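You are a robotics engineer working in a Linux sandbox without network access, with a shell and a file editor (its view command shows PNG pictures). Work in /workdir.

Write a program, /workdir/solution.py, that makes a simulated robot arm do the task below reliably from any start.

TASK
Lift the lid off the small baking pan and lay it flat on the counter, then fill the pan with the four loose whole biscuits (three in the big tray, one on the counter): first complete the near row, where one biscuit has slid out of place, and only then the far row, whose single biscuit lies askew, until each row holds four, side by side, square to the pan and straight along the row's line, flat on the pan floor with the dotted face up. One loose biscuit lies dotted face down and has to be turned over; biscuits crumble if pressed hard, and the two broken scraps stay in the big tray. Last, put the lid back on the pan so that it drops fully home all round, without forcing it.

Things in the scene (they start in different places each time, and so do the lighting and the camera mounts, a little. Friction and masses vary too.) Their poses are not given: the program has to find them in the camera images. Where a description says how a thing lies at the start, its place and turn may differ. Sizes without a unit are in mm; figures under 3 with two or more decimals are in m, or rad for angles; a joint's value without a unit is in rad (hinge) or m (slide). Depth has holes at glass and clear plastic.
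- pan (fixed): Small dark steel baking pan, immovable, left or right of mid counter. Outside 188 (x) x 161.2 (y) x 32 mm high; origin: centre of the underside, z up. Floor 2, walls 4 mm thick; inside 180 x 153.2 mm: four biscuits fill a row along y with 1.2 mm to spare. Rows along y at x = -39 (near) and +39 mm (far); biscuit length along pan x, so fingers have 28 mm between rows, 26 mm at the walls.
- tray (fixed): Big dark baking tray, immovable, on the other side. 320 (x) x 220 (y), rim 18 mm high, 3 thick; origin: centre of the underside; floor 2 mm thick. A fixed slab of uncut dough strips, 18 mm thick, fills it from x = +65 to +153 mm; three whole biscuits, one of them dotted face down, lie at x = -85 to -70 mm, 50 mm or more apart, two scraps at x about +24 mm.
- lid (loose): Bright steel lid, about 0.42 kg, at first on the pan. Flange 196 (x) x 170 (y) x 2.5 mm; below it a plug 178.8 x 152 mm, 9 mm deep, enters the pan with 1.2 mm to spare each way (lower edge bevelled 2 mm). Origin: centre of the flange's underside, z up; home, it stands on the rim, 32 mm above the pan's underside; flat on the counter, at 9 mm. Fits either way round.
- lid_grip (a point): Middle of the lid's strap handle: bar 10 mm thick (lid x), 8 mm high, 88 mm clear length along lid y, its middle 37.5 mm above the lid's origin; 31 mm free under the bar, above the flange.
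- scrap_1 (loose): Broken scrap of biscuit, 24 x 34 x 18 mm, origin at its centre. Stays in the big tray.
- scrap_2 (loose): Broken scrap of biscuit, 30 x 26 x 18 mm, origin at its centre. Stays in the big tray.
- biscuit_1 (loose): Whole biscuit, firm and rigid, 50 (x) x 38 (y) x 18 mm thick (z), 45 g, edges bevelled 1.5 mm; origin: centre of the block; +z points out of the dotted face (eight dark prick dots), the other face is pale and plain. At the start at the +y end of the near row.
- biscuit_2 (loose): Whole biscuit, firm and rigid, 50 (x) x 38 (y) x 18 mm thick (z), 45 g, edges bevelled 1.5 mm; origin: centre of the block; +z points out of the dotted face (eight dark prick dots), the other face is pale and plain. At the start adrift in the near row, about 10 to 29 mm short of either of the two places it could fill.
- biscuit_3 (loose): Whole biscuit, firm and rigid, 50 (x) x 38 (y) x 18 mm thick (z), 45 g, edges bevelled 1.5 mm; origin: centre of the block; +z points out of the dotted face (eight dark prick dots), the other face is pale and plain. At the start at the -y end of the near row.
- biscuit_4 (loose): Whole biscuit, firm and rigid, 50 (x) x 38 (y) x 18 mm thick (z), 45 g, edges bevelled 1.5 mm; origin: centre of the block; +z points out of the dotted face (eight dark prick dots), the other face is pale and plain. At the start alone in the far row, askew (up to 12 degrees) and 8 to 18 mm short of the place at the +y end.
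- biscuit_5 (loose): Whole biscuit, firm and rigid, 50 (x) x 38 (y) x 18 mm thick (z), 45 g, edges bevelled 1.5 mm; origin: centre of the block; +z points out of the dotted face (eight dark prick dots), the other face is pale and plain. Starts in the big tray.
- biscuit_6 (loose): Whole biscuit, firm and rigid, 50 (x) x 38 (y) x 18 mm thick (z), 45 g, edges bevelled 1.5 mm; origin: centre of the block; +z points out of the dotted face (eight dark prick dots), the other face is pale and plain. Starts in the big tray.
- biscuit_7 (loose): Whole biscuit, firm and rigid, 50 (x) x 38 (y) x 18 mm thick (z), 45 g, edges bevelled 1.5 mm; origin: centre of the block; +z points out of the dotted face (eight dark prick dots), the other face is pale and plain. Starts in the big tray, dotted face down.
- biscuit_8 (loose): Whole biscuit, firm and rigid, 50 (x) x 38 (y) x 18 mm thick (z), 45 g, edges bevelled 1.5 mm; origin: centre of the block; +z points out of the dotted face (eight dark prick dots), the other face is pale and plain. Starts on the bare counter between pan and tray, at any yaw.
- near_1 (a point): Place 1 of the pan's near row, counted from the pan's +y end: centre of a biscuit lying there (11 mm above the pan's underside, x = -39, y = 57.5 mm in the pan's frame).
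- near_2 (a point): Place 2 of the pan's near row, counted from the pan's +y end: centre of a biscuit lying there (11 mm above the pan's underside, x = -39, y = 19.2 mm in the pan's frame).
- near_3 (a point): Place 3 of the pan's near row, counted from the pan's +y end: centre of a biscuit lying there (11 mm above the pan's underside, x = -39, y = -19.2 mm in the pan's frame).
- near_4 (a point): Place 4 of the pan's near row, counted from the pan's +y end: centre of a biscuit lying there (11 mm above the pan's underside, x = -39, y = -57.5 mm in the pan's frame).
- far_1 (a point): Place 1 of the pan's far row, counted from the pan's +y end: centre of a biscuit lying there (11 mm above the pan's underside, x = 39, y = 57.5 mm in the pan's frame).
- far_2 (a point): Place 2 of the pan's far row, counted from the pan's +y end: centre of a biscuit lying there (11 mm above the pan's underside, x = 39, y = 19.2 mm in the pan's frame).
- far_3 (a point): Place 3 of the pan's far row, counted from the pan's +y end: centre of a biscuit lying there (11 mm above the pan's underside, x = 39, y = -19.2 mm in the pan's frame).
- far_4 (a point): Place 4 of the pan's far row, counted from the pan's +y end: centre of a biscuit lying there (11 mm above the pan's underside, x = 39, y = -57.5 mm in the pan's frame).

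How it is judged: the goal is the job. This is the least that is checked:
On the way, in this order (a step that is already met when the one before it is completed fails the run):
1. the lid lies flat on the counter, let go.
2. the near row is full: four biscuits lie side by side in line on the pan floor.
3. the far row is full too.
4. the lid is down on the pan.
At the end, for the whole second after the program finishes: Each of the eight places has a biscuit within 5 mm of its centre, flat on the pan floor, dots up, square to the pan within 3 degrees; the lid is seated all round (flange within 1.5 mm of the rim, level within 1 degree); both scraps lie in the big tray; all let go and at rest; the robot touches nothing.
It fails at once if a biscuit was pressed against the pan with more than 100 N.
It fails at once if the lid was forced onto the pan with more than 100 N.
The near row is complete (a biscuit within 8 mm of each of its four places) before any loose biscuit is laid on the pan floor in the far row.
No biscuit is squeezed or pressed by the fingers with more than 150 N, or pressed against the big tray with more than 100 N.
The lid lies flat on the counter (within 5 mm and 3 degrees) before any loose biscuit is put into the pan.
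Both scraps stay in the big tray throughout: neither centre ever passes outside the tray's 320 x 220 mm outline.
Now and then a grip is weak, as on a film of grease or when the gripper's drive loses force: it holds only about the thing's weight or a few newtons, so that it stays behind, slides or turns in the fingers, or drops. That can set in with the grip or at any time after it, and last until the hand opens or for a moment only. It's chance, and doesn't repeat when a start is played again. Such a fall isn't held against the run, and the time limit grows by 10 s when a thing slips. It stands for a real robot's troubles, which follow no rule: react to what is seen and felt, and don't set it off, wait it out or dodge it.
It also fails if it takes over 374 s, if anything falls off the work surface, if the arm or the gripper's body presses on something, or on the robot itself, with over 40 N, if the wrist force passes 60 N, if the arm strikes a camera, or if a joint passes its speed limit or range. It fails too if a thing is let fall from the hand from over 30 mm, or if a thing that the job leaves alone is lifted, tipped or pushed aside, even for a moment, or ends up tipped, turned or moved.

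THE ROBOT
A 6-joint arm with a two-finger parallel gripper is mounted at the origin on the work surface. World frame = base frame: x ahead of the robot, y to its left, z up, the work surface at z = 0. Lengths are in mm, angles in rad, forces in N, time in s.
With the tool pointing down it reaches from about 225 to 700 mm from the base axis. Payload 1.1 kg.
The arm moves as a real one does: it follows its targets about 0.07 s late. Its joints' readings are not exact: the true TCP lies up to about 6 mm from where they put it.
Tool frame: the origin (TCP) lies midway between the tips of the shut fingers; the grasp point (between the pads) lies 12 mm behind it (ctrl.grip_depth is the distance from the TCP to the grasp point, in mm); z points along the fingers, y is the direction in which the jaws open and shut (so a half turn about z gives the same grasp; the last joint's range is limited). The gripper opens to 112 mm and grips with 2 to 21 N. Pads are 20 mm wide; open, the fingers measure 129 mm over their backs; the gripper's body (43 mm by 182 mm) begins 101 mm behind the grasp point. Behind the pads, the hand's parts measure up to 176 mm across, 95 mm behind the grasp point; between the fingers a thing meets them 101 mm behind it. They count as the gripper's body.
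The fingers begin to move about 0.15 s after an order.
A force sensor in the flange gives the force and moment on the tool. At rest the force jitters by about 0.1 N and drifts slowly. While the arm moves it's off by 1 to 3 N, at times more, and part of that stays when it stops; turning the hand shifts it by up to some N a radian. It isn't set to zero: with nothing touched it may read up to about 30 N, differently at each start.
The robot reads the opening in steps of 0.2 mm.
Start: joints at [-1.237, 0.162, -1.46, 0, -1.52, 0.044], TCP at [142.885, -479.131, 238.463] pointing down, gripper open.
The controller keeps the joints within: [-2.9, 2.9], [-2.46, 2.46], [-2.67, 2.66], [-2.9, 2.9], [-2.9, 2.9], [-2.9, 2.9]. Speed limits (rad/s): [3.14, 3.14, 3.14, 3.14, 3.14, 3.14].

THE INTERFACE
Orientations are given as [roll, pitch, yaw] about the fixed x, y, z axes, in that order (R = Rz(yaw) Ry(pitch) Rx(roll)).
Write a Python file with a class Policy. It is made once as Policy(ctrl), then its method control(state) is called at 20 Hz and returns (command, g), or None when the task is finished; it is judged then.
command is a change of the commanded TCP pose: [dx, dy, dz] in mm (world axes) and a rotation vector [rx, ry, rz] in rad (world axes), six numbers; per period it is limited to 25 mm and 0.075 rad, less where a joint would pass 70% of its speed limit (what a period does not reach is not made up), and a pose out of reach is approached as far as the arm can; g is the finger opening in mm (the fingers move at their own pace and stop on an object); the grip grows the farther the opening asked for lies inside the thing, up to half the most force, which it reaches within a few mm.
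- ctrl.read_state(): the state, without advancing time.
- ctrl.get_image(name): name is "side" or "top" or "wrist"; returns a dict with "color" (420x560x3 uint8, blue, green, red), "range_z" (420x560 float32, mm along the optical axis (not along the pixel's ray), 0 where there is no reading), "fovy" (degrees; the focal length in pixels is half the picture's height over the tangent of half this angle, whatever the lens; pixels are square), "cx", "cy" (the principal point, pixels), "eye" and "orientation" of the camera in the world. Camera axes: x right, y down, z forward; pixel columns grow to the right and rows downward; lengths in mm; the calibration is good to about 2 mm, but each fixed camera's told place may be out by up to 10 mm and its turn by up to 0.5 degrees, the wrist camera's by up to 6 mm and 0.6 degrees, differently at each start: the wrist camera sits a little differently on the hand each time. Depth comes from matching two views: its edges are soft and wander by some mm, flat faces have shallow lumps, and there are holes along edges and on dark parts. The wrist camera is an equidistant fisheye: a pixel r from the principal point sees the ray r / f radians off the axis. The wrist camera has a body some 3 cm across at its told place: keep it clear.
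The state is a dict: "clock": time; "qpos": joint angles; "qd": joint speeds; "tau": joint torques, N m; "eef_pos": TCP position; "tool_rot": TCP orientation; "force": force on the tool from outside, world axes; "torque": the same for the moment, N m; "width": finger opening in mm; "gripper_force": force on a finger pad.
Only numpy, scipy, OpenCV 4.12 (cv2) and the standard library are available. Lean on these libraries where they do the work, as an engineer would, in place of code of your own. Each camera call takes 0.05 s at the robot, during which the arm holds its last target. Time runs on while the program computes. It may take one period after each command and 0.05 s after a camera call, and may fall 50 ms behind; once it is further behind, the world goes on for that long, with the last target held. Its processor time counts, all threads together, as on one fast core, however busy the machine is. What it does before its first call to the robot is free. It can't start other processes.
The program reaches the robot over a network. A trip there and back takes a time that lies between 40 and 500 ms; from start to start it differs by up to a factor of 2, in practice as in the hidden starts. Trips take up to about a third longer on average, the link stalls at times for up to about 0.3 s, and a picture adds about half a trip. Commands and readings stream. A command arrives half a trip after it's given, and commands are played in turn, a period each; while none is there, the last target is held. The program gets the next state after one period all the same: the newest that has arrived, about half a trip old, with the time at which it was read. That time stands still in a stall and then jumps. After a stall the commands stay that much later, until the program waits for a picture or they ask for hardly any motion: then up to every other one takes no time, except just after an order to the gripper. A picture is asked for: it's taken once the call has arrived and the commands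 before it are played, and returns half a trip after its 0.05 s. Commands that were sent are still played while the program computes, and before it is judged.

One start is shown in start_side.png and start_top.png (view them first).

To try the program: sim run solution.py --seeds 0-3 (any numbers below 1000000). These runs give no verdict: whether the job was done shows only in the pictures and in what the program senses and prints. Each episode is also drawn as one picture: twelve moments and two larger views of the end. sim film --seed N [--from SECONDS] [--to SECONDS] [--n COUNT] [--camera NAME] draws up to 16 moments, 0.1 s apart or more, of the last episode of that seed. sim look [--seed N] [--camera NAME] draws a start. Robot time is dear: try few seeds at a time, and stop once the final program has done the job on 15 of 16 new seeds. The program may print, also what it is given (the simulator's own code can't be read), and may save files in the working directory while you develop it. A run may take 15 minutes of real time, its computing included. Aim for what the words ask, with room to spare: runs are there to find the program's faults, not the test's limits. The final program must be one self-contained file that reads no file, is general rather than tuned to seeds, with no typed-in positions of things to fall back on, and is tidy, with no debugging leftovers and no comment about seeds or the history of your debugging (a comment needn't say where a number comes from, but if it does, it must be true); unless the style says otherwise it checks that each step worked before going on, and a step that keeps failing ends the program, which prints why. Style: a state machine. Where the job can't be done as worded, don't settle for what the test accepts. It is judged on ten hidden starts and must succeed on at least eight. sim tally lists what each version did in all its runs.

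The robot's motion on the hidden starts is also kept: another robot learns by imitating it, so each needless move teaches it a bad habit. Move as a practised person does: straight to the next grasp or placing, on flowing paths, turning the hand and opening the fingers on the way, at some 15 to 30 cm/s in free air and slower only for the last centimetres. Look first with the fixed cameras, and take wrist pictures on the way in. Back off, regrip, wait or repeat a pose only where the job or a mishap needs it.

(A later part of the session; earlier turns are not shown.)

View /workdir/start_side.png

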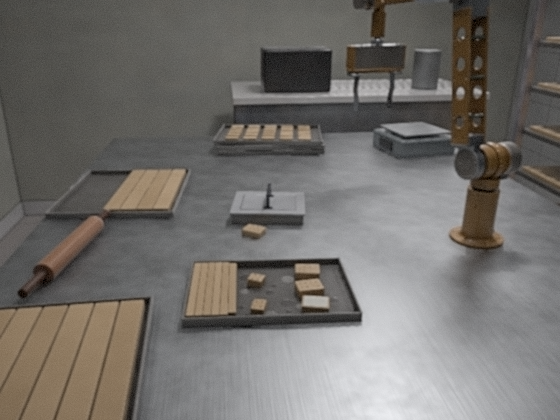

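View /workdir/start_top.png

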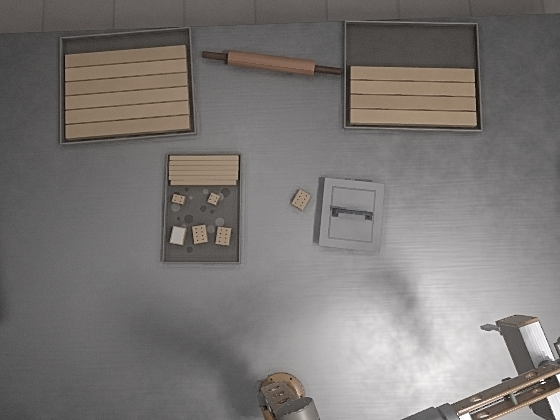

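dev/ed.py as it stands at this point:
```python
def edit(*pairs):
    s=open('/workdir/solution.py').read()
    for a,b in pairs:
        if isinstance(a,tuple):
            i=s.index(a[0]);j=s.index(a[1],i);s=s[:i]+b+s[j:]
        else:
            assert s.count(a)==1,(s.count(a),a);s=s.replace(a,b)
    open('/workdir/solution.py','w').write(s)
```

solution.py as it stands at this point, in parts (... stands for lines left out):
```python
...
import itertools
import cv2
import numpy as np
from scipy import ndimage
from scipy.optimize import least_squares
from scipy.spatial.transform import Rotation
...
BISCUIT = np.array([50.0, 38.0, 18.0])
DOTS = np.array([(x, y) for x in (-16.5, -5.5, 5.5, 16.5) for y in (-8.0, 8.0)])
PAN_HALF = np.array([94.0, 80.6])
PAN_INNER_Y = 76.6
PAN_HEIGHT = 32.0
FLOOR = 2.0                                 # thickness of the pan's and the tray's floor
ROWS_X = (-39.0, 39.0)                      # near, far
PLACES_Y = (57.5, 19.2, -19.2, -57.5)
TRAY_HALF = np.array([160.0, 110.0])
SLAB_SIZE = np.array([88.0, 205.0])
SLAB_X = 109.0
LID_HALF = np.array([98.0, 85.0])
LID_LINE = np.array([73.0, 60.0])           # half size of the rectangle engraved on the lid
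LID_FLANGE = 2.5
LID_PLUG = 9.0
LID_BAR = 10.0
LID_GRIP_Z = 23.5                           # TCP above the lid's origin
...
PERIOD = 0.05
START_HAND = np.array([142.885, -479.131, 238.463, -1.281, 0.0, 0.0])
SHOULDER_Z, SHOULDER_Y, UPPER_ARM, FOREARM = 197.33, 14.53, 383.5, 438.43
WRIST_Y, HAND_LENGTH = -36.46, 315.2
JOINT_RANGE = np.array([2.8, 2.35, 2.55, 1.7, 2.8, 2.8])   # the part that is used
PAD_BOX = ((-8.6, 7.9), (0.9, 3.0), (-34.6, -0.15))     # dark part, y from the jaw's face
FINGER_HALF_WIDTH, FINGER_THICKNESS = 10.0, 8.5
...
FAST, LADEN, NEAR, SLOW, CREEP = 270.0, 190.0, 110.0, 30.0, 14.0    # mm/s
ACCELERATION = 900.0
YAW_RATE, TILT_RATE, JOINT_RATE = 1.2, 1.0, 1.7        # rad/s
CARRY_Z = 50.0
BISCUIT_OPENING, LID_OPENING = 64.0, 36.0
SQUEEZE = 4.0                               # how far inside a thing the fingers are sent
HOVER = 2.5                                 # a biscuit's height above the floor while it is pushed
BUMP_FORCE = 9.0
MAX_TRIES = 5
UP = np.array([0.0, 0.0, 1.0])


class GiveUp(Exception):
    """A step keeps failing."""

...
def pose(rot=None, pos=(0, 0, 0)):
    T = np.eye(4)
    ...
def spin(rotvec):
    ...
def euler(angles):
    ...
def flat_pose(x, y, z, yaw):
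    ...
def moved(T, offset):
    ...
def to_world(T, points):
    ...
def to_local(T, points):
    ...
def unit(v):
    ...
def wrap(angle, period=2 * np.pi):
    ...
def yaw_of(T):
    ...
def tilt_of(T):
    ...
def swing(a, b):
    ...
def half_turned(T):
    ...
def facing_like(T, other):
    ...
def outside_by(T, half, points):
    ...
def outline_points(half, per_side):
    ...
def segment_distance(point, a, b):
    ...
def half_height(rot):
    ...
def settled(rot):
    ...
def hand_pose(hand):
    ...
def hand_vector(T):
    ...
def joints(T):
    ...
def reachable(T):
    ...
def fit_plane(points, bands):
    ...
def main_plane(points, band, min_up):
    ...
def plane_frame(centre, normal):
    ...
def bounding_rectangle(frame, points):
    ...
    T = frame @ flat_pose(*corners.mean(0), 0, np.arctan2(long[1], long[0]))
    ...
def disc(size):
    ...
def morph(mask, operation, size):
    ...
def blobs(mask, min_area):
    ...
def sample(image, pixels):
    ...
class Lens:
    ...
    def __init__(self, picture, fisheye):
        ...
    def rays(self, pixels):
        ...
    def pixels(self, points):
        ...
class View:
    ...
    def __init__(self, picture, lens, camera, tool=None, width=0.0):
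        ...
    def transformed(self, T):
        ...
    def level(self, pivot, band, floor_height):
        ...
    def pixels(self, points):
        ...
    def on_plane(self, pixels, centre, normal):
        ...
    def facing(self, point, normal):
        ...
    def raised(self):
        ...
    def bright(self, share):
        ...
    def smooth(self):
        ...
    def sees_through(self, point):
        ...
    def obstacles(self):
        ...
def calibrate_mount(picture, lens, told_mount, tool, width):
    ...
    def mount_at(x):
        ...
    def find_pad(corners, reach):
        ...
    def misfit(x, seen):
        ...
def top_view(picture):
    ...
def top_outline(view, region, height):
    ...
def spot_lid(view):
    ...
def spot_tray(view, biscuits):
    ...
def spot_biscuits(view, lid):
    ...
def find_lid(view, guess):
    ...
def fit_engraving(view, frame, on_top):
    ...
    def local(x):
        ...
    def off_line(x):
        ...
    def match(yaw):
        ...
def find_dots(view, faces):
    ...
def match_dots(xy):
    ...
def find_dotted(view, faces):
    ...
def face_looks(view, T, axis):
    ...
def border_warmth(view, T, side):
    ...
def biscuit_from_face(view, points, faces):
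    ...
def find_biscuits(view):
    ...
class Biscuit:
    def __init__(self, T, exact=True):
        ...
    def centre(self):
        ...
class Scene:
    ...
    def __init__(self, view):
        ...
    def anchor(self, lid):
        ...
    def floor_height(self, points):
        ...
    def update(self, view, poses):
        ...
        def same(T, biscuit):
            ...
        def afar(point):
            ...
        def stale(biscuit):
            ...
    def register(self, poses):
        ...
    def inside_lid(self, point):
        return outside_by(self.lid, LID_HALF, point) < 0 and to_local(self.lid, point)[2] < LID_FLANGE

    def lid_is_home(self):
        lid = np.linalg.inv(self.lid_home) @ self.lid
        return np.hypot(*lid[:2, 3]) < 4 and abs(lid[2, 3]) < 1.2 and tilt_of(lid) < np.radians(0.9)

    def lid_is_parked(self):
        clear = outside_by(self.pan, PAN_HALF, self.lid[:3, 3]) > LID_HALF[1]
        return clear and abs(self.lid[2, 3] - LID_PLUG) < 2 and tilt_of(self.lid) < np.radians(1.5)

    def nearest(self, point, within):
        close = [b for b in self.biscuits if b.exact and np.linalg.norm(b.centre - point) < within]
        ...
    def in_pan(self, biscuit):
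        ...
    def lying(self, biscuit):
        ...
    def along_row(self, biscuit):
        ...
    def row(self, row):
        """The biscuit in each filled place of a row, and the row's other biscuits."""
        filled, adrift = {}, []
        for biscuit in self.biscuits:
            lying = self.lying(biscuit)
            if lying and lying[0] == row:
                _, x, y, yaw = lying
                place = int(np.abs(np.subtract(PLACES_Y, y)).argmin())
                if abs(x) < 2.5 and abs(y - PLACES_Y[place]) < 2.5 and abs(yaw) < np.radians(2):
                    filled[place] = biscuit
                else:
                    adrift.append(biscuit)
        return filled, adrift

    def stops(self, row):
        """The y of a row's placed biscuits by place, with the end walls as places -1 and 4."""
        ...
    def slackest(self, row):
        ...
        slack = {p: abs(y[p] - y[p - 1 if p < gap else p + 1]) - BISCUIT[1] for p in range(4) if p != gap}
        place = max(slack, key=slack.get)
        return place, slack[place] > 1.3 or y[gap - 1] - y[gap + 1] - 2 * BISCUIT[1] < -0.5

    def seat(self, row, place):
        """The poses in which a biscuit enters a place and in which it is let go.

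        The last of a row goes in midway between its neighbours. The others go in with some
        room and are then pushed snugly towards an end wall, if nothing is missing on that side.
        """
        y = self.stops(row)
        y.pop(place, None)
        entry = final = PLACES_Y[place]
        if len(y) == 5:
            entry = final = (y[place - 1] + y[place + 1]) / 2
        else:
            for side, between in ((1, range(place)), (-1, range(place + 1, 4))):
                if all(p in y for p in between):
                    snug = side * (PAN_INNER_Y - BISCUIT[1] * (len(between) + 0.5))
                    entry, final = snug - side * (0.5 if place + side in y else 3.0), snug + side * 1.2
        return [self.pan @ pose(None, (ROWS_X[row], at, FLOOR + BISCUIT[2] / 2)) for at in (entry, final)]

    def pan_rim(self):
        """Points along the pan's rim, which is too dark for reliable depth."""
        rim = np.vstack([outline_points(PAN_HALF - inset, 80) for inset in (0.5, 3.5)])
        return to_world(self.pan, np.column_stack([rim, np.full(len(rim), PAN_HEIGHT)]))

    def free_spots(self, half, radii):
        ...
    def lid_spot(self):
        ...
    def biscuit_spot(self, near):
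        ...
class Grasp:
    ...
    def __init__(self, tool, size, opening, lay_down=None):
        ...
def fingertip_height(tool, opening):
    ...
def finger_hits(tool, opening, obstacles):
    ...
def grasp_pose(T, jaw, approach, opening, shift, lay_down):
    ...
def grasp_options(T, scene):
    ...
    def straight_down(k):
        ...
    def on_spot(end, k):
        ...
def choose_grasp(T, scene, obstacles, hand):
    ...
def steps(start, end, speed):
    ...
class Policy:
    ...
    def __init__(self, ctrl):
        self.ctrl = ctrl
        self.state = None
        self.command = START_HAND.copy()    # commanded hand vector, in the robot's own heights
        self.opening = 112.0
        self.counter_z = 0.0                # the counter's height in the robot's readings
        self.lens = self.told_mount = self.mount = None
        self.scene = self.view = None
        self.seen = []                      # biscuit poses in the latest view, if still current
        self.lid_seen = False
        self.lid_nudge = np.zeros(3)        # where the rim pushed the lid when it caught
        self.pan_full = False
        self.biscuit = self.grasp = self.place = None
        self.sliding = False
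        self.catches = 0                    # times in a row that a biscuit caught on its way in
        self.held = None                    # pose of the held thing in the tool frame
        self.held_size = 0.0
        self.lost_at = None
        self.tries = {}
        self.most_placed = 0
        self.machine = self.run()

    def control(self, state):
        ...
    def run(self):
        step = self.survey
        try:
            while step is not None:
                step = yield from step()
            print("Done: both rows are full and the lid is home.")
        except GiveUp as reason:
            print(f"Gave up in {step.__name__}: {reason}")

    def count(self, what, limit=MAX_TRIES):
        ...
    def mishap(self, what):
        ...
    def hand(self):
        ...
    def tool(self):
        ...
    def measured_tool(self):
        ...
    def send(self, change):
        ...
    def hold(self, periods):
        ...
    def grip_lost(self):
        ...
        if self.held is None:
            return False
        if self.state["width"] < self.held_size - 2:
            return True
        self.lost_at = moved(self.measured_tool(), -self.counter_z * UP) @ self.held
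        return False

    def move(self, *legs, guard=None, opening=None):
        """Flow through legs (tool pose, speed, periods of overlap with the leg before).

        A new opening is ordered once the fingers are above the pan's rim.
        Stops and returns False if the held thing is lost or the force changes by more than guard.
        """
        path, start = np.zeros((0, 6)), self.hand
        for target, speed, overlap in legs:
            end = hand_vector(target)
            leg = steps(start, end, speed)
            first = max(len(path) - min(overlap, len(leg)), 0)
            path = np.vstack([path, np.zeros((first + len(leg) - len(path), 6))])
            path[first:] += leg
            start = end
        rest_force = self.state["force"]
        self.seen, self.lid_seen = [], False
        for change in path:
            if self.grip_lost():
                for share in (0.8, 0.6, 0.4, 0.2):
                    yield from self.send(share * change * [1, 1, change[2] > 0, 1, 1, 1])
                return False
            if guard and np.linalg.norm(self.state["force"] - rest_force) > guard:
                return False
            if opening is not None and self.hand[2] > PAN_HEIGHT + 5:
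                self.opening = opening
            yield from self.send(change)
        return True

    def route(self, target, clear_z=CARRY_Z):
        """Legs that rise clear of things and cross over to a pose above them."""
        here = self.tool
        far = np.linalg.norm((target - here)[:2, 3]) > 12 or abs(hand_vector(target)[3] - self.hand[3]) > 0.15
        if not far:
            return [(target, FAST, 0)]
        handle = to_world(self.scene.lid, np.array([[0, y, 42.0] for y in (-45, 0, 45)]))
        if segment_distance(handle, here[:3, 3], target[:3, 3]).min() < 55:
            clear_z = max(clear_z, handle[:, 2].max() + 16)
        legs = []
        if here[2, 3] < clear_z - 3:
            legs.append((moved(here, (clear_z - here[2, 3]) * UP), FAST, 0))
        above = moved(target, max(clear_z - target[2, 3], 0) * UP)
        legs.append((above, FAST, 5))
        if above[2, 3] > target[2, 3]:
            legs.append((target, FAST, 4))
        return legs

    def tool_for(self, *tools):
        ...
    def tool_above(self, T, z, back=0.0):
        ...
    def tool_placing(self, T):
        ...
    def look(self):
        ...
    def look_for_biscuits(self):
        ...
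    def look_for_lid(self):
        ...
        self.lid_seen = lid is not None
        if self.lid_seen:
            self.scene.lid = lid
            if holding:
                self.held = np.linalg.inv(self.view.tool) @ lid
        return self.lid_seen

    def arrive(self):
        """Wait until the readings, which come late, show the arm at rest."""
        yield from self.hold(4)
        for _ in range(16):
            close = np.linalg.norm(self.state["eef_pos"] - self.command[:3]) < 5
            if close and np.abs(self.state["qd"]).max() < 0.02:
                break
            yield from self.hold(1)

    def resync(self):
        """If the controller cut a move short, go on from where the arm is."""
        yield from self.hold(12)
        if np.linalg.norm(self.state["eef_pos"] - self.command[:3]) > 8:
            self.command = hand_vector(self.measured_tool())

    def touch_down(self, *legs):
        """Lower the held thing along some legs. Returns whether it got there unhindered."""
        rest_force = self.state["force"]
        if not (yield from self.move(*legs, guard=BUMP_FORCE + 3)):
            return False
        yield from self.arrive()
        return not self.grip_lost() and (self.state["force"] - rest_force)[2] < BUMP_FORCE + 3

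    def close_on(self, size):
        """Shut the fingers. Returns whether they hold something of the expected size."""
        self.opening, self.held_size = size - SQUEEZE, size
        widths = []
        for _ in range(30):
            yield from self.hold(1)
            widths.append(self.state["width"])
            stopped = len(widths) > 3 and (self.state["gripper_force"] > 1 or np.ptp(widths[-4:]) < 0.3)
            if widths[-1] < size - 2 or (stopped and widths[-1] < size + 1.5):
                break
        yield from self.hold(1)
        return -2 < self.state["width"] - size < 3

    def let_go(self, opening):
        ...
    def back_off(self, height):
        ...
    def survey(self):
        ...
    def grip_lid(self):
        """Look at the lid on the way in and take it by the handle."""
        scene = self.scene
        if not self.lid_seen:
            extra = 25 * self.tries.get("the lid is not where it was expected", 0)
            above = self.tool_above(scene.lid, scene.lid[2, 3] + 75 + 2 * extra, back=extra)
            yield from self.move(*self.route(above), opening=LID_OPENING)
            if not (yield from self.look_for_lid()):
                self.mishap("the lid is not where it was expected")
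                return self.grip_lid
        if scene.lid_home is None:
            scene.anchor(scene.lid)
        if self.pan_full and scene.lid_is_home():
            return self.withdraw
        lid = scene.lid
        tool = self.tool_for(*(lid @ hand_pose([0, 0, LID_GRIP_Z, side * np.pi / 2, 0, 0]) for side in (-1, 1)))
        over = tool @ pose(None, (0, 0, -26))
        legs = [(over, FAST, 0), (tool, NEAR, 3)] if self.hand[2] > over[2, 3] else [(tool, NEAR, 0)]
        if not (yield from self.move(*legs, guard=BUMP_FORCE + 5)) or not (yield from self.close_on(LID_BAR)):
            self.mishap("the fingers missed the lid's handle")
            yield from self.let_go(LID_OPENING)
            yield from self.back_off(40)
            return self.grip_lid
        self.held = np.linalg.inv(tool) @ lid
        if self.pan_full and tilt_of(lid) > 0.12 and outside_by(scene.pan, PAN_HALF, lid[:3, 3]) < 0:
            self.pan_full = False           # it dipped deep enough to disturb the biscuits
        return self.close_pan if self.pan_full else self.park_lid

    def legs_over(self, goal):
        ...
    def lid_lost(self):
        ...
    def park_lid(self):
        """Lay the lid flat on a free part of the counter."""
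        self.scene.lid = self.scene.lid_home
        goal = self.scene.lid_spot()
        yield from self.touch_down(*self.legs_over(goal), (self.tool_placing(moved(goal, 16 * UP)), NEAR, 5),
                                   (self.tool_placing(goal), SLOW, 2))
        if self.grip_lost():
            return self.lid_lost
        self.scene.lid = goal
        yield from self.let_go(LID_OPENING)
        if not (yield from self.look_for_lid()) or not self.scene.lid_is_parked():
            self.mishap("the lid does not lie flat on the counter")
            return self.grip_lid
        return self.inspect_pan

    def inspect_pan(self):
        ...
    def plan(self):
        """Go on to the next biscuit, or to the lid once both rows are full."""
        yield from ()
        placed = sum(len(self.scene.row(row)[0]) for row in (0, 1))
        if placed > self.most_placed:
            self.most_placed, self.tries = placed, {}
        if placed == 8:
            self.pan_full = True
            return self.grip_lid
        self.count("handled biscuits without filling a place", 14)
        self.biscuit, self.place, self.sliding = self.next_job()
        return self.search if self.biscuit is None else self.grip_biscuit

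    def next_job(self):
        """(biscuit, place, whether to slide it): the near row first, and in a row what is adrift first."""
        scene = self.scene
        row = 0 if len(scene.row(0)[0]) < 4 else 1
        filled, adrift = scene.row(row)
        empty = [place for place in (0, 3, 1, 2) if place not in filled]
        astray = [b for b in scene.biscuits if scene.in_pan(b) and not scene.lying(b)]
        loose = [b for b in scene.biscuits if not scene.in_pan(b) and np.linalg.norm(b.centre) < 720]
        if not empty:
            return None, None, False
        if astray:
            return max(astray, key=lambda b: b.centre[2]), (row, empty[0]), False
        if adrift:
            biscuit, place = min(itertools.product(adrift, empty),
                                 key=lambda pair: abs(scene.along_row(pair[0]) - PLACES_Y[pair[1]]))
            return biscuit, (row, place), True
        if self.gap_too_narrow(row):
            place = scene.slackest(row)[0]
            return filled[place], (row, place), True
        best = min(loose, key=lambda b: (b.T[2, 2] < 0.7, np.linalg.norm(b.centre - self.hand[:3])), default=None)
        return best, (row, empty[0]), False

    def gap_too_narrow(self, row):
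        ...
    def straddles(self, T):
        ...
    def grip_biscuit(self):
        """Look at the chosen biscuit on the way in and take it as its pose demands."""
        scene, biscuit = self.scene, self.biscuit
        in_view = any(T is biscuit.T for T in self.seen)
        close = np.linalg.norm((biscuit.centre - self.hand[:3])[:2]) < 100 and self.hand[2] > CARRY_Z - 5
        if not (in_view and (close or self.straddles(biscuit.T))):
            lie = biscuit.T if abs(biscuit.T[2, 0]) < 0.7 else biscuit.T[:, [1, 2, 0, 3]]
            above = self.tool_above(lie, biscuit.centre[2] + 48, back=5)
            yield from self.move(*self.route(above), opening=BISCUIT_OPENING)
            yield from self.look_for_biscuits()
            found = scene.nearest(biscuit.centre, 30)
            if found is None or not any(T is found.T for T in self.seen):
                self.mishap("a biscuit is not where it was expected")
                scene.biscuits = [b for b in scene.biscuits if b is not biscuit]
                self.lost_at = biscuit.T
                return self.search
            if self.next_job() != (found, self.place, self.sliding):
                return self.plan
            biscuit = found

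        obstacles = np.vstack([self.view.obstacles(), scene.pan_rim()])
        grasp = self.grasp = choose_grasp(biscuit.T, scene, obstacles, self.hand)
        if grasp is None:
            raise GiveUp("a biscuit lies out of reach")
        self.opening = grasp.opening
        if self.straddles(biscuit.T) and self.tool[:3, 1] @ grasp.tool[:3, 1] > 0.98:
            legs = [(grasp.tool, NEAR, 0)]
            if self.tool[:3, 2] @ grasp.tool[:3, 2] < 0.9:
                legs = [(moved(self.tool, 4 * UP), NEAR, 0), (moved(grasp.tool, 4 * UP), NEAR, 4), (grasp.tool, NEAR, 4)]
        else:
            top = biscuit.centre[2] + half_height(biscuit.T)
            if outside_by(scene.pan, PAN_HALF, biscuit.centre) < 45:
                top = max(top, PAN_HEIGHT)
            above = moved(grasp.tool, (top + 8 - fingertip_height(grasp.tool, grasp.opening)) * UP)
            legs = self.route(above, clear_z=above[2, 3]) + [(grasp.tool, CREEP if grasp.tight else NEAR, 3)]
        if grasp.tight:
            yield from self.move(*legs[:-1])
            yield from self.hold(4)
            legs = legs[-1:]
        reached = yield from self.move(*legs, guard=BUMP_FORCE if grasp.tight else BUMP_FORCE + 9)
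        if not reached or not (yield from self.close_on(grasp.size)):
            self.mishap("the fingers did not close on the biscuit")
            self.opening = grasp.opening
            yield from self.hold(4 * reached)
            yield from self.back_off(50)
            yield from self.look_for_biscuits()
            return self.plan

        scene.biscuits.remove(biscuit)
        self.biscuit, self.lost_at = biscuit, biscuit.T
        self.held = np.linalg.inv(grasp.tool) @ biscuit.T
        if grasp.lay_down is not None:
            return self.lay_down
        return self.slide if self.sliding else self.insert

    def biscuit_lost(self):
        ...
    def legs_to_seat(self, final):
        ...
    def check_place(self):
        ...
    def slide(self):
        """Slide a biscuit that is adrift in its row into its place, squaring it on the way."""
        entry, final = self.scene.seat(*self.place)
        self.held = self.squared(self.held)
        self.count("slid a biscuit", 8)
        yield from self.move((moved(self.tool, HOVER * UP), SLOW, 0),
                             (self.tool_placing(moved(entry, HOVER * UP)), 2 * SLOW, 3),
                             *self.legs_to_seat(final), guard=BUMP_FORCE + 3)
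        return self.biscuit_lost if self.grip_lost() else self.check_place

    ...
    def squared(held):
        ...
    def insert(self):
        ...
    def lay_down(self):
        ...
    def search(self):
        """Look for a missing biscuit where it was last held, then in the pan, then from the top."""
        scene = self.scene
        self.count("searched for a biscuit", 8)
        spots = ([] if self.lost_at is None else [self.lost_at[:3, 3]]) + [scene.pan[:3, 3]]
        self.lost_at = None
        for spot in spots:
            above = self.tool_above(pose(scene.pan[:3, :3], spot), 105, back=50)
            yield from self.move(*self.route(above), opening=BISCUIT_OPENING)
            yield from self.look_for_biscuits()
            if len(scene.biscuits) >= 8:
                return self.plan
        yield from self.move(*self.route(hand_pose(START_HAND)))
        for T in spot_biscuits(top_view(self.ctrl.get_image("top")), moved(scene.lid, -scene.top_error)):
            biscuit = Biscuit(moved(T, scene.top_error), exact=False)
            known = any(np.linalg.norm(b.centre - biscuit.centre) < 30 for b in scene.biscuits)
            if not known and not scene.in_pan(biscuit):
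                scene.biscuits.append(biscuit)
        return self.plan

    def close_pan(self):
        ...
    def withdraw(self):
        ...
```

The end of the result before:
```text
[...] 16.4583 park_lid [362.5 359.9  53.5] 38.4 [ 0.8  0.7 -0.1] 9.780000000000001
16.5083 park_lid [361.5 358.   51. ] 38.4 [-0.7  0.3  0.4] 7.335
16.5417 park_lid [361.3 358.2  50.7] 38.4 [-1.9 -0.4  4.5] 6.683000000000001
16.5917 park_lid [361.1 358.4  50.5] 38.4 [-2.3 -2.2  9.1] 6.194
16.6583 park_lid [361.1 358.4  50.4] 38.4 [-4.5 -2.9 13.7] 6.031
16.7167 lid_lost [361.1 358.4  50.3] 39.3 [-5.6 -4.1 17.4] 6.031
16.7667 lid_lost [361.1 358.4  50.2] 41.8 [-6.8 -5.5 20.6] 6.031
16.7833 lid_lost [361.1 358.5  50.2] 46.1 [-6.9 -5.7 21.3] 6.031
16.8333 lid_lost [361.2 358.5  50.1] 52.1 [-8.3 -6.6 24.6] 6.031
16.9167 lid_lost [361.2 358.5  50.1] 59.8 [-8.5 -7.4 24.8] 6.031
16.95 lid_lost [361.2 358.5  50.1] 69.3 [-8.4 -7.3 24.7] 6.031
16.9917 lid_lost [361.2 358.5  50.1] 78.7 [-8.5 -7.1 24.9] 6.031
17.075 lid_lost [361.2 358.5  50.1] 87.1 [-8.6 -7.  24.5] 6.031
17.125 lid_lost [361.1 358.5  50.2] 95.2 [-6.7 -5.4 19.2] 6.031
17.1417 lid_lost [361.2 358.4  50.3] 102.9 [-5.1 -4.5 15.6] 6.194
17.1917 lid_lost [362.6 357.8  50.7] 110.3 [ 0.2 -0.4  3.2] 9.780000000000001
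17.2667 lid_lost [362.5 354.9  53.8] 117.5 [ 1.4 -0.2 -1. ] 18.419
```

```bash
cd /workdir; cat > dev/e7.py <<'E'
from ed import edit
edit(
('''        """The biscuit in each filled place of a row, and the row's other biscuits."""''',
'''        """The biscuit in each filled place of a row, and the row's other biscuits.

        A place only counts as filled if the row is unbroken from there to an end wall.
        """'''),
('''                    adrift.append(biscuit)
        return filled, adrift
''','''                    adrift.append(biscuit)
        empty = [place for place in range(4) if place not in filled]
        adrift += [filled.pop(place) for place in list(filled) if empty and empty[0] < place < empty[-1]]
        return filled, adrift
'''),
(("        The last of a row goes in midway","        return [self.pan @ pose(None, (ROWS_X[row], at"),'''        The last of a row goes in midway between its neighbours. The others go in with some
        room and are then pushed snugly towards the end wall on whose side the row is unbroken.
        """
        y = self.stops(row)
        y.pop(place, None)
        if len(y) == 5:
            entry = final = (y[place - 1] + y[place + 1]) / 2
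        else:
            side, between = (1, place) if all(p in y for p in range(place)) else (-1, 3 - place)
            snug = side * (PAN_INNER_Y - BISCUIT[1] * (between + 0.5))
            entry, final = snug - side * 3.0, snug + side * 1.2
'''),
('''        empty = [place for place in (0, 3, 1, 2) if place not in filled]
        astray = [b for b in scene.biscuits if scene.in_pan(b) and not scene.lying(b)]
''','''        empty = [place for place in (0, 3, 1, 2) if place not in filled]
        astray = [b for b in scene.biscuits if scene.in_pan(b) and not scene.lying(b)]
        if row == 0:                        # one that fell into the far row is too early there
            far_filled, far_adrift = scene.row(1)
            astray += sorted([*far_filled.values(), *far_adrift], key=scene.along_row)[:-1] * (not self.far_begun)
'''),
('''            biscuit, place = min(itertools.product(adrift, empty),''','''            biscuit, place = min(itertools.product(adrift, (min(empty), max(empty))),'''),
('''        self.count("handled biscuits without''','''        self.far_begun |= len(self.scene.row(0)[0]) == 4
        self.count("handled biscuits without'''),
("        self.pan_full = False\n        self.biscuit","        self.far_begun = self.pan_full = False\n        self.biscuit"),
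('''        if row == 0:                        # one that fell into the far row is too early there
''','''        if row == 0 and not self.far_begun:     # one that fell into the far row is too early there
'''),
("[:-1] * (not self.far_begun)","[:-1]"),
('''        rest_force = self.state["force"]
        self.seen, self.lid_seen = [], False
''','''        rest_force, pressed = self.state["force"], 0
        self.seen, self.lid_seen = [], False
'''),
('''            if guard and np.linalg.norm(self.state["force"] - rest_force) > guard:
                return False
''','''            pressed = pressed + 1 if np.linalg.norm(self.state["force"] - rest_force) > guard else 0
            if pressed > 1:
                return False
'''),
("guard=None, opening=None","guard=np.inf, opening=None"),
("        legs.append((above, FAST, 5))","        legs.append((above, FAST, 4))"),
(("    def arrive(self)","    def resync"),""),
(("    def touch_down","    def close_on"),'''    def touch_down(self, *legs):
        """Lower the held thing along some legs. Returns whether it got there unhindered."""
        rest_force = self.state["force"]
        if not (yield from self.move(*legs, guard=BUMP_FORCE)):
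            return False
        for waited in range(20):            # the readings come late
            if self.grip_lost() or (self.state["force"] - rest_force)[2] > BUMP_FORCE:
                return False
            close = np.linalg.norm(self.state["eef_pos"] - self.command[:3]) < 5
            if waited >= 4 and close and np.abs(self.state["qd"]).max() < 0.02:
                break
            yield from self.hold(1)
        return True

'''),
("BUMP_FORCE = 9.0\n","BUMP_FORCE = 12.0\n"),
("guard=BUMP_FORCE + 5)","guard=BUMP_FORCE)"),
("guard=BUMP_FORCE if grasp.tight else BUMP_FORCE + 9","guard=BUMP_FORCE * (0.7 if grasp.tight else 1.5)"),
("guard=BUMP_FORCE + 3)","guard=BUMP_FORCE)"),
('''        self.scene.lid = goal
''','''        if (self.tool @ self.held)[2, 3] > goal[2, 3] + 12:
            self.mishap("the lid met something on its way down")
            yield from self.back_off(20)
            yield from self.look_for_lid()
            return self.park_lid
        self.scene.lid = goal
'''),
('''        self.held = np.linalg.inv(tool) @ lid
        if self.pan_full and tilt_of(lid) > 0.12 and outside_by(scene.pan, PAN_HALF, lid[:3, 3]) < 0:
            self.pan_full = False           # it dipped deep enough to disturb the biscuits
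''','''        self.held, self.lost_at = np.linalg.inv(tool) @ lid, lid
        if scene.lid_reaches_biscuits():
            self.pan_full = False           # they have to be looked at again
'''),
('''    def lid_is_parked(self):''','''    def lid_reaches_biscuits(self):
        """Whether the lid lies so askew that it dips into the pan as far as the biscuits."""
        edges = ((LID_HALF, 0.0), (PAN_HALF - 4.6, -LID_PLUG))
        points = np.vstack([np.column_stack([outline_points(half, 20), np.full(80, z)]) for half, z in edges])
        points = to_world(self.lid, points)
        return bool((points[outside_by(self.pan, PAN_HALF, points) < -4, 2] < FLOOR + BISCUIT[2] + 1).any())

    def lid_is_parked(self):'''),
('''"""Look for a missing biscuit where it was last held, then in the pan, then from the top."""''','''"""Look for a missing biscuit where it was last held, in the pan, in the tray, then from the top."""'''),
('''        spots = ([] if self.lost_at is None else [self.lost_at[:3, 3]]) + [scene.pan[:3, 3]]
        self.lost_at = None
''','''        spots = [T[:3, 3] for T in (self.lost_at, scene.pan, scene.tray @ pose(None, (-60, 0, 0))) if T is not None]
        self.lost_at = None
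'''),
('''            print("Done: both rows are full and the lid is home.")
''','''            print(f"Done. {self.scene.summary()}")
'''),
('''    def pan_rim(self):''','''    def summary(self):
        """The worst errors of the placed biscuits and of the lid, as last seen."""
        errors = [(np.hypot(x, y - PLACES_Y[place]), abs(np.degrees(yaw)))
                  for row in (0, 1) for place, biscuit in self.row(row)[0].items()
                  for _, x, y, yaw in [self.lying(biscuit)]]
        off, askew = np.max(errors, axis=0)
        return (f"{len(errors)} biscuits lie within {off:.1f} mm and {askew:.1f} deg of their places; the lid is "
                f"{self.lid[2, 3] - PAN_HEIGHT:.1f} mm above the rim, tilted {np.degrees(tilt_of(self.lid)):.1f} deg.")

    def pan_rim(self):'''),
)
E
python3 dev/e7.py; sed -n '/^class Policy/,$p' solution.py; awk 'length>120' solution.py; wc -l solution.py
```

```text
class Policy:
    """Each state is a generator of robot commands that returns the next state.

    survey -> grip_lid -> park_lid -> inspect_pan -> plan
    plan -> grip_biscuit -> slide | insert | lay_down -> plan
    plan -> grip_lid -> close_pan -> end
    A lost biscuit leads to search, a lost lid to grip_lid.
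    """

    def __init__(self, ctrl):
        self.ctrl = ctrl
        self.state = None
        self.command = START_HAND.copy()    # commanded hand vector, in the robot's own heights
        self.opening = 112.0
        self.counter_z = 0.0                # the counter's height in the robot's readings
        self.lens = self.told_mount = self.mount = None
        self.scene = self.view = None
        self.seen = []                      # biscuit poses in the latest view, if still current
        self.lid_seen = False
        self.lid_nudge = np.zeros(3)        # where the rim pushed the lid when it caught
        self.far_begun = self.pan_full = False
        self.biscuit = self.grasp = self.place = None
        self.sliding = False
        self.catches = 0                    # times in a row that a biscuit caught on its way in
        self.held = None                    # pose of the held thing in the tool frame
        self.held_size = 0.0
        self.lost_at = None
        self.tries = {}
        self.most_placed = 0
        self.machine = self.run()

    def control(self, state):
        self.state = state
        return next(self.machine, None)

    def run(self):
        step = self.survey
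        try:
            while step is not None:
                step = yield from step()
            print(f"Done. {self.scene.summary()}")
        except GiveUp as reason:
            print(f"Gave up in {step.__name__}: {reason}")

    def count(self, what, limit=MAX_TRIES):
        self.tries[what] = self.tries.get(what, 0) + 1
        if self.tries[what] > limit:
            raise GiveUp(f"{what} ({self.tries[what]} times)")

    def mishap(self, what):
        print(f"{self.state['clock']:.1f} s: {what}")
        self.count(what)

    # Moving and sensing

    @property
    def hand(self):
        return self.command - [0, 0, self.counter_z, 0, 0, 0]

    @property
    def tool(self):
        return hand_pose(self.hand)

    def measured_tool(self):
        return pose(euler(self.state["tool_rot"]), self.state["eef_pos"])

    def send(self, change):
        before = hand_pose(self.command)
        self.command = self.command + change
        turn = Rotation.from_matrix(hand_pose(self.command)[:3, :3] @ before[:3, :3].T).as_rotvec()
        yield np.r_[change[:3], turn], self.opening

    def hold(self, periods):
        for _ in range(periods):
            yield from self.send(np.zeros(6))

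    def grip_lost(self):
        """Whether the fingers have shut past the held thing. Notes where it was last held."""
        if self.held is None:
            return False
        if self.state["width"] < self.held_size - 2:
            return True
        self.lost_at = moved(self.measured_tool(), -self.counter_z * UP) @ self.held
        return False

    def move(self, *legs, guard=np.inf, opening=None):
        """Flow through legs (tool pose, speed, periods of overlap with the leg before).

        A new opening is ordered once the fingers are above the pan's rim.
        Stops and returns False if the held thing is lost or the force changes by more than guard.
        """
        path, start = np.zeros((0, 6)), self.hand
        for target, speed, overlap in legs:
            end = hand_vector(target)
            leg = steps(start, end, speed)
            first = max(len(path) - min(overlap, len(leg)), 0)
            path = np.vstack([path, np.zeros((first + len(leg) - len(path), 6))])
            path[first:] += leg
            start = end
        rest_force, pressed = self.state["force"], 0
        self.seen, self.lid_seen = [], False
        for change in path:
            if self.grip_lost():
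                for share in (0.8, 0.6, 0.4, 0.2):
                    yield from self.send(share * change * [1, 1, change[2] > 0, 1, 1, 1])
                return False
            pressed = pressed + 1 if np.linalg.norm(self.state["force"] - rest_force) > guard else 0
            if pressed > 1:
                return False
            if opening is not None and self.hand[2] > PAN_HEIGHT + 5:
                self.opening = opening
            yield from self.send(change)
        return True

    def route(self, target, clear_z=CARRY_Z):
        """Legs that rise clear of things and cross over to a pose above them."""
        here = self.tool
        far = np.linalg.norm((target - here)[:2, 3]) > 12 or abs(hand_vector(target)[3] - self.hand[3]) > 0.15
        if not far:
            return [(target, FAST, 0)]
        handle = to_world(self.scene.lid, np.array([[0, y, 42.0] for y in (-45, 0, 45)]))
        if segment_distance(handle, here[:3, 3], target[:3, 3]).min() < 55:
            clear_z = max(clear_z, handle[:, 2].max() + 16)
        legs = []
        if here[2, 3] < clear_z - 3:
            legs.append((moved(here, (clear_z - here[2, 3]) * UP), FAST, 0))
        above = moved(target, max(clear_z - target[2, 3], 0) * UP)
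        legs.append((above, FAST, 4))
        if above[2, 3] > target[2, 3]:
            legs.append((target, FAST, 4))
        return legs

    def tool_for(self, *tools):
        """Of some tool poses, the reachable one that needs the least turning."""
        tools = [T for T in tools if reachable(T)]
        if not tools:
            raise GiveUp("the thing is out of reach")
        return min(tools, key=lambda T: abs(hand_vector(T)[3] - self.hand[3]))

    def tool_above(self, T, z, back=0.0):
        """A downward tool pose with the jaws along T's x axis, set back from the camera's side."""
        tools = [hand_pose([*T[:2, 3], z, yaw_of(T) + side * np.pi / 2, 0, 0]) for side in (-1, 1)]
        return self.tool_for(*(tool @ pose(None, (-back, 0, 0)) for tool in tools))

    def tool_placing(self, T):
        """The tool pose that puts the held thing at a pose, either way round."""
        return self.tool_for(*(goal @ np.linalg.inv(self.held) for goal in (T, half_turned(T))))

    def look(self):
        """Take a wrist picture, and from it the counter's height."""
        yield from self.hold(2)
        picture = self.ctrl.get_image("wrist")
        self.state = self.ctrl.read_state()
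        tool = pose(euler(picture["orientation"]), picture["eye"]) @ np.linalg.inv(self.told_mount)
        if np.linalg.norm(tool[:3, 3] - self.command[:3]) > 12:
            yield from self.resync()
        tool = moved(tool, -self.counter_z * UP)
        self.view = View(picture, self.lens, tool @ self.mount, tool, self.state["width"])
        self.counter_z += self.view.level(tool[:3, 3], 9, self.scene.floor_height)

    def look_for_biscuits(self):
        """Update the scene from a wrist picture. Returns the held biscuit's pose in the tool frame."""
        yield from self.look()
        self.seen, in_hand = find_biscuits(self.view), None
        if self.held is not None and not self.grip_lost():
            for i, T in enumerate(self.seen):
                if np.linalg.norm(T[:3, 3] - self.view.tool[:3, 3]) < 24:
                    in_hand = np.linalg.inv(self.view.tool) @ self.seen.pop(i)
                    break
        self.scene.update(self.view, self.seen)
        return in_hand

    def look_for_lid(self):
        """Update the lid's pose from a wrist picture. Returns whether it was found."""
        yield from self.look()
        holding = self.held is not None and not self.grip_lost()
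        lid = find_lid(self.view, self.view.tool @ self.held if holding else self.scene.lid)
        self.lid_seen = lid is not None
        if self.lid_seen:
            self.scene.lid = lid
            if holding:
                self.held = np.linalg.inv(self.view.tool) @ lid
        return self.lid_seen

    def resync(self):
        """If the controller cut a move short, go on from where the arm is."""
        yield from self.hold(12)
        if np.linalg.norm(self.state["eef_pos"] - self.command[:3]) > 8:
            self.command = hand_vector(self.measured_tool())

    def touch_down(self, *legs):
        """Lower the held thing along some legs. Returns whether it got there unhindered."""
        rest_force = self.state["force"]
        if not (yield from self.move(*legs, guard=BUMP_FORCE)):
            return False
        for waited in range(20):            # the readings come late
            if self.grip_lost() or (self.state["force"] - rest_force)[2] > BUMP_FORCE:
                return False
            close = np.linalg.norm(self.state["eef_pos"] - self.command[:3]) < 5
            if waited >= 4 and close and np.abs(self.state["qd"]).max() < 0.02:
                break
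            yield from self.hold(1)
        return True

    def close_on(self, size):
        """Shut the fingers. Returns whether they hold something of the expected size."""
        self.opening, self.held_size = size - SQUEEZE, size
        widths = []
        for _ in range(30):
            yield from self.hold(1)
            widths.append(self.state["width"])
            stopped = len(widths) > 3 and (self.state["gripper_force"] > 1 or np.ptp(widths[-4:]) < 0.3)
            if widths[-1] < size - 2 or (stopped and widths[-1] < size + 1.5):
                break
        yield from self.hold(1)
        return -2 < self.state["width"] - size < 3

    def let_go(self, opening):
        self.opening, self.held = opening, None
        yield from self.hold(5)

    def back_off(self, height):
        yield from self.move((moved(self.tool, height * UP), NEAR, 0))

    # States

    def survey(self):
        """Find the layout with the top camera and calibrate the wrist camera."""
        top = self.ctrl.get_image("top")
        picture = self.ctrl.get_image("wrist")
        tool = self.measured_tool()
        self.lens = Lens(picture, True)
        self.told_mount = np.linalg.inv(tool) @ pose(euler(picture["orientation"]), picture["eye"])
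        self.mount = calibrate_mount(picture, self.lens, self.told_mount, tool, self.opening)
        self.scene = Scene(top_view(top))
        yield from ()
        return self.grip_lid

    def grip_lid(self):
        """Look at the lid on the way in and take it by the handle."""
        scene = self.scene
        if not self.lid_seen:
            extra = 25 * self.tries.get("the lid is not where it was expected", 0)
            above = self.tool_above(scene.lid, scene.lid[2, 3] + 75 + 2 * extra, back=extra)
            yield from self.move(*self.route(above), opening=LID_OPENING)
            if not (yield from self.look_for_lid()):
                self.mishap("the lid is not where it was expected")
                return self.grip_lid
        if scene.lid_home is None:
            scene.anchor(scene.lid)
        if self.pan_full and scene.lid_is_home():
            return self.withdraw
        lid = scene.lid
        tool = self.tool_for(*(lid @ hand_pose([0, 0, LID_GRIP_Z, side * np.pi / 2, 0, 0]) for side in (-1, 1)))
        over = tool @ pose(None, (0, 0, -26))
        legs = [(over, FAST, 0), (tool, NEAR, 3)] if self.hand[2] > over[2, 3] else [(tool, NEAR, 0)]
        if not (yield from self.move(*legs, guard=BUMP_FORCE)) or not (yield from self.close_on(LID_BAR)):
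            self.mishap("the fingers missed the lid's handle")
            yield from self.let_go(LID_OPENING)
            yield from self.back_off(40)
            return self.grip_lid
        self.held, self.lost_at = np.linalg.inv(tool) @ lid, lid
        if scene.lid_reaches_biscuits():
            self.pan_full = False           # they have to be looked at again
        return self.close_pan if self.pan_full else self.park_lid

    def legs_over(self, goal):
        """Legs that lift the lid clear of the pan's rim and bring it level over a goal."""
        lid = self.tool @ self.held
        sag = np.abs(lid[2, :2]) @ LID_HALF
        high = PAN_HEIGHT + LID_PLUG + 15
        return [(moved(self.tool, max(high + sag - lid[2, 3], 0) * UP), NEAR, 0),
                (self.tool_placing(moved(goal, (high - goal[2, 3]) * UP)), LADEN, 3)]

    def lid_lost(self):
        self.mishap("the lid slipped from the fingers")
        lid = self.lost_at
        self.scene.lid = flat_pose(*lid[:2, 3], PAN_HEIGHT, yaw_of(lid))
        self.held = None
        yield from self.move(*self.route(self.tool_above(self.scene.lid, 150, back=30), 100), opening=LID_OPENING)
        yield from self.look_for_lid()
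        return self.inspect_pan if self.lid_seen and not self.pan_full and self.scene.lid_is_parked() else self.grip_lid

    def park_lid(self):
        """Lay the lid flat on a free part of the counter."""
        self.scene.lid = self.scene.lid_home
        goal = self.scene.lid_spot()
        yield from self.touch_down(*self.legs_over(goal), (self.tool_placing(moved(goal, 16 * UP)), NEAR, 5),
                                   (self.tool_placing(goal), SLOW, 2))
        if self.grip_lost():
            return self.lid_lost
        if (self.tool @ self.held)[2, 3] > goal[2, 3] + 12:
            self.mishap("the lid met something on its way down")
            yield from self.back_off(20)
            yield from self.look_for_lid()
            return self.park_lid
        self.scene.lid = goal
        yield from self.let_go(LID_OPENING)
        if not (yield from self.look_for_lid()) or not self.scene.lid_is_parked():
            self.mishap("the lid does not lie flat on the counter")
            return self.grip_lid
        return self.inspect_pan

    def inspect_pan(self):
        """Look into the pan from where the fingers hide none of it."""
        near_row = self.scene.pan @ pose(None, (ROWS_X[0] / 2, 0, 0))
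        yield from self.move(*self.route(self.tool_above(near_row, 85, back=58)), opening=BISCUIT_OPENING)
        yield from self.look_for_biscuits()
        return self.plan

    def plan(self):
        """Go on to the next biscuit, or to the lid once both rows are full."""
        yield from ()
        placed = sum(len(self.scene.row(row)[0]) for row in (0, 1))
        if placed > self.most_placed:
            self.most_placed, self.tries = placed, {}
        if placed == 8:
            self.pan_full = True
            return self.grip_lid
        self.far_begun |= len(self.scene.row(0)[0]) == 4
        self.count("handled biscuits without filling a place", 14)
        self.biscuit, self.place, self.sliding = self.next_job()
        return self.search if self.biscuit is None else self.grip_biscuit

    def next_job(self):
        """(biscuit, place, whether to slide it): the near row first, and in a row what is adrift first."""
        scene = self.scene
        row = 0 if len(scene.row(0)[0]) < 4 else 1
        filled, adrift = scene.row(row)
        empty = [place for place in (0, 3, 1, 2) if place not in filled]
        astray = [b for b in scene.biscuits if scene.in_pan(b) and not scene.lying(b)]
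        if row == 0 and not self.far_begun:     # one that fell into the far row is too early there
            far_filled, far_adrift = scene.row(1)
            astray += sorted([*far_filled.values(), *far_adrift], key=scene.along_row)[:-1]
        loose = [b for b in scene.biscuits if not scene.in_pan(b) and np.linalg.norm(b.centre) < 720]
        if not empty:
            return None, None, False
        if astray:
            return max(astray, key=lambda b: b.centre[2]), (row, empty[0]), False
        if adrift:
            biscuit, place = min(itertools.product(adrift, (min(empty), max(empty))),
                                 key=lambda pair: abs(scene.along_row(pair[0]) - PLACES_Y[pair[1]]))
            return biscuit, (row, place), True
        if self.gap_too_narrow(row):
            place = scene.slackest(row)[0]
            return filled[place], (row, place), True
        best = min(loose, key=lambda b: (b.T[2, 2] < 0.7, np.linalg.norm(b.centre - self.hand[:3])), default=None)
        return best, (row, empty[0]), False

    def gap_too_narrow(self, row):
        """Whether a row of three has to be closed up before the last biscuit can go in."""
        if len(self.scene.row(row)[0]) != 3:
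            return False
        return self.catches >= 2 or (self.scene.slackest(row)[1] and self.tries.get("slid a biscuit", 0) < 3)

    def straddles(self, T):
        """Whether the open fingers are round a biscuit, along one of its axes."""
        local = np.linalg.inv(self.tool) @ T
        return np.linalg.norm(local[:3, 3]) < 14 and np.abs(local[1, :3]).max() > 0.98

    def grip_biscuit(self):
        """Look at the chosen biscuit on the way in and take it as its pose demands."""
        scene, biscuit = self.scene, self.biscuit
        in_view = any(T is biscuit.T for T in self.seen)
        close = np.linalg.norm((biscuit.centre - self.hand[:3])[:2]) < 100 and self.hand[2] > CARRY_Z - 5
        if not (in_view and (close or self.straddles(biscuit.T))):
            lie = biscuit.T if abs(biscuit.T[2, 0]) < 0.7 else biscuit.T[:, [1, 2, 0, 3]]
            above = self.tool_above(lie, biscuit.centre[2] + 48, back=5)
            yield from self.move(*self.route(above), opening=BISCUIT_OPENING)
            yield from self.look_for_biscuits()
            found = scene.nearest(biscuit.centre, 30)
            if found is None or not any(T is found.T for T in self.seen):
                self.mishap("a biscuit is not where it was expected")
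                scene.biscuits = [b for b in scene.biscuits if b is not biscuit]
                self.lost_at = biscuit.T
                return self.search
            if self.next_job() != (found, self.place, self.sliding):
                return self.plan
            biscuit = found

        obstacles = np.vstack([self.view.obstacles(), scene.pan_rim()])
        grasp = self.grasp = choose_grasp(biscuit.T, scene, obstacles, self.hand)
        if grasp is None:
            raise GiveUp("a biscuit lies out of reach")
        self.opening = grasp.opening
        if self.straddles(biscuit.T) and self.tool[:3, 1] @ grasp.tool[:3, 1] > 0.98:
            legs = [(grasp.tool, NEAR, 0)]
            if self.tool[:3, 2] @ grasp.tool[:3, 2] < 0.9:
                legs = [(moved(self.tool, 4 * UP), NEAR, 0), (moved(grasp.tool, 4 * UP), NEAR, 4), (grasp.tool, NEAR, 4)]
        else:
            top = biscuit.centre[2] + half_height(biscuit.T)
            if outside_by(scene.pan, PAN_HALF, biscuit.centre) < 45:
                top = max(top, PAN_HEIGHT)
            above = moved(grasp.tool, (top + 8 - fingertip_height(grasp.tool, grasp.opening)) * UP)
            legs = self.route(above, clear_z=above[2, 3]) + [(grasp.tool, CREEP if grasp.tight else NEAR, 3)]
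        if grasp.tight:
            yield from self.move(*legs[:-1])
            yield from self.hold(4)
            legs = legs[-1:]
        reached = yield from self.move(*legs, guard=BUMP_FORCE * (0.7 if grasp.tight else 1.5))
        if not reached or not (yield from self.close_on(grasp.size)):
            self.mishap("the fingers did not close on the biscuit")
            self.opening = grasp.opening
            yield from self.hold(4 * reached)
            yield from self.back_off(50)
            yield from self.look_for_biscuits()
            return self.plan

        scene.biscuits.remove(biscuit)
        self.biscuit, self.lost_at = biscuit, biscuit.T
        self.held = np.linalg.inv(grasp.tool) @ biscuit.T
        if grasp.lay_down is not None:
            return self.lay_down
        return self.slide if self.sliding else self.insert

    def biscuit_lost(self):
        self.mishap("a biscuit slipped from the fingers")
        self.held = None
        if self.hand[2] < CARRY_Z - 10:
            yield from self.back_off(CARRY_Z - self.hand[2])
        return self.search

    def legs_to_seat(self, final):
        """Legs that push the held biscuit along the row just off the floor and then set it down."""
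        return [(self.tool_placing(moved(final, HOVER * UP)), SLOW / 2, 3), (self.tool_placing(final), SLOW / 2, 0)]

    def check_place(self):
        """Let go of the biscuit in the pan and look whether it fills its place."""
        expected = self.tool @ self.held
        self.catches = 0
        yield from self.let_go(BISCUIT_OPENING)
        yield from self.look_for_biscuits()
        if self.scene.nearest(expected[:3, 3], 25) is None:
            self.mishap("a biscuit is not to be seen after letting go")
            return self.inspect_pan
        row, place = self.place
        if place not in self.scene.row(row)[0]:
            self.mishap("a biscuit does not lie true in its place")
        return self.plan

    def slide(self):
        """Slide a biscuit that is adrift in its row into its place, squaring it on the way."""
        entry, final = self.scene.seat(*self.place)
        self.held = self.squared(self.held)
        self.count("slid a biscuit", 8)
        yield from self.move((moved(self.tool, HOVER * UP), SLOW, 0),
                             (self.tool_placing(moved(entry, HOVER * UP)), 2 * SLOW, 3),
                             *self.legs_to_seat(final), guard=BUMP_FORCE)
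        return self.biscuit_lost if self.grip_lost() else self.check_place

    @staticmethod
    def squared(held):
        """A held biscuit's pose without the measuring noise that the flat pads rule out."""
        rot = spin(swing(held[:3, 0], np.array([0, np.sign(held[1, 0]), 0.0]))) @ held[:3, :3]
        if -rot[2, 2] > np.cos(np.radians(3)):
            rot = spin(swing(rot[:, 2], -UP)) @ rot
        return pose(rot, held[:3, 3])

    def insert(self):
        """Carry the biscuit over its place, look how it sits in the hand, and lower it in."""
        clear = PAN_HEIGHT + 10 - FLOOR
        entry, _ = self.scene.seat(*self.place)
        if not (yield from self.move(*self.route(self.tool_placing(moved(entry, clear * UP)), CARRY_Z - 4))):
            return self.biscuit_lost
        held = yield from self.look_for_biscuits()
        if self.grip_lost():
            return self.biscuit_lost
        if held is not None:
            self.held = self.squared(held)
        row, place = self.place
        filled, adrift = self.scene.row(row)
        sits_well = held is not None and -held[2, 2] > np.cos(0.4) and abs(held[0, 3]) < 8 and held[2, 3] > -10
        blocked = place in filled or any(abs(self.scene.along_row(b) - PLACES_Y[place]) < 35 for b in adrift)
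        if not sits_well or blocked or self.gap_too_narrow(row):
            self.mishap("a biscuit cannot go in yet and is laid aside")
            rest = settled((self.tool @ self.held)[:3, :3])
            self.grasp.lay_down = pose(rest, self.scene.biscuit_spot(self.hand[:3]) + half_height(rest) * UP)
            self.grasp.tight = True
            return self.lay_down

        entry, final = self.scene.seat(row, place)
        if len(filled) == 3:
            legs = [(self.tool_placing(final), SLOW, 0)]
        else:
            legs = [(self.tool_placing(moved(entry, HOVER * UP)), 1.5 * SLOW, 0), *self.legs_to_seat(final)]
        if (yield from self.touch_down(*legs)):
            return self.check_place
        if self.grip_lost():
            return self.biscuit_lost
        self.mishap("a biscuit caught on its way in")
        self.catches += 1
        return self.insert

    def lay_down(self):
        """Lay the biscuit down outside the pan, mostly a quarter turn nearer to dots up."""
        goal = self.grasp.lay_down
        tool = goal @ np.linalg.inv(self.held)
        if np.linalg.norm((tool - self.tool)[:2, 3]) < 15:
            lift = np.linalg.norm(BISCUIT[:2] if abs(self.held[1, 0]) < 0.5 else BISCUIT[1:]) / 2 + FLOOR + 5
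            start = self.tool @ self.held
            legs = [(moved(self.tool, max(lift - start[2, 3], 0) * UP), NEAR, 0),
                    (moved(tool, max(lift - goal[2, 3], 3) * UP), NEAR, 4)]
        else:
            legs = self.route(moved(tool, 20 * UP), CARRY_Z + 15)
        if not (yield from self.move(*legs)):
            return self.biscuit_lost
        yield from self.touch_down((tool, CREEP if self.grasp.tight else 2 * SLOW, 0))
        if self.grip_lost():
            return self.biscuit_lost
        yield from self.let_go(self.grasp.size + 14)
        yield from self.look_for_biscuits()
        self.biscuit = self.scene.nearest(goal[:3, 3], 30)
        if self.biscuit is None:
            self.mishap("a biscuit is not to be seen after letting go")
            return self.search
        if abs(goal[2, 2]) < 0.5 and self.biscuit.T[:3, 2] @ goal[:3, 2] < -0.7:
            self.biscuit.T[:3, 1:3] *= -1   # an upright face is hard to read, and we know which it is
        if self.grasp.tight or self.sliding:
            return self.plan
        self.count("turned a biscuit without getting it dots up", 8)
        return self.grip_biscuit

    def search(self):
        """Look for a missing biscuit where it was last held, in the pan, in the tray, then from the top."""
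        scene = self.scene
        self.count("searched for a biscuit", 8)
        spots = [T[:3, 3] for T in (self.lost_at, scene.pan, scene.tray @ pose(None, (-60, 0, 0))) if T is not None]
        self.lost_at = None
        for spot in spots:
            above = self.tool_above(pose(scene.pan[:3, :3], spot), 105, back=50)
            yield from self.move(*self.route(above), opening=BISCUIT_OPENING)
            yield from self.look_for_biscuits()
            if len(scene.biscuits) >= 8:
                return self.plan
        yield from self.move(*self.route(hand_pose(START_HAND)))
        for T in spot_biscuits(top_view(self.ctrl.get_image("top")), moved(scene.lid, -scene.top_error)):
            biscuit = Biscuit(moved(T, scene.top_error), exact=False)
            known = any(np.linalg.norm(b.centre - biscuit.centre) < 30 for b in scene.biscuits)
            if not known and not scene.in_pan(biscuit):
                scene.biscuits.append(biscuit)
        return self.plan

    def close_pan(self):
        """Lower the lid into the pan, let go, and look whether it is home."""
        home = moved(self.scene.lid_home, self.lid_nudge)
        if (yield from self.move(*self.legs_over(home))):
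            yield from self.look_for_lid()
        if self.grip_lost():
            return self.lid_lost
        hanging = self.state["force"]
        seated = yield from self.touch_down((self.tool_placing(home), SLOW * 0.6, 0))
        if self.grip_lost():
            return self.lid_lost
        push = self.state["force"] - hanging
        if not seated or (self.state["eef_pos"][2] > self.command[2] + 3 and push[2] > 6):
            self.mishap("the lid caught on the rim")
            self.lid_nudge = self.lid_nudge / 2 + unit(push * [1, 1, 0])
            return self.close_pan
        self.scene.lid = home
        yield from self.let_go(LID_OPENING)
        if not (yield from self.look_for_lid()) or not self.scene.lid_is_home():
            self.mishap("the lid is not home")
            return self.grip_lid
        return self.withdraw

    def withdraw(self):
        """Lift the open hand clear of the handle."""
        yield from self.back_off(max(PAN_HEIGHT + 70 - self.hand[2], 0))
        yield from self.hold(2)
        return None
                legs = [(moved(self.tool, 4 * UP), NEAR, 0), (moved(grasp.tool, 4 * UP), NEAR, 4), (grasp.tool, NEAR, 4)]
1548 solution.py
```

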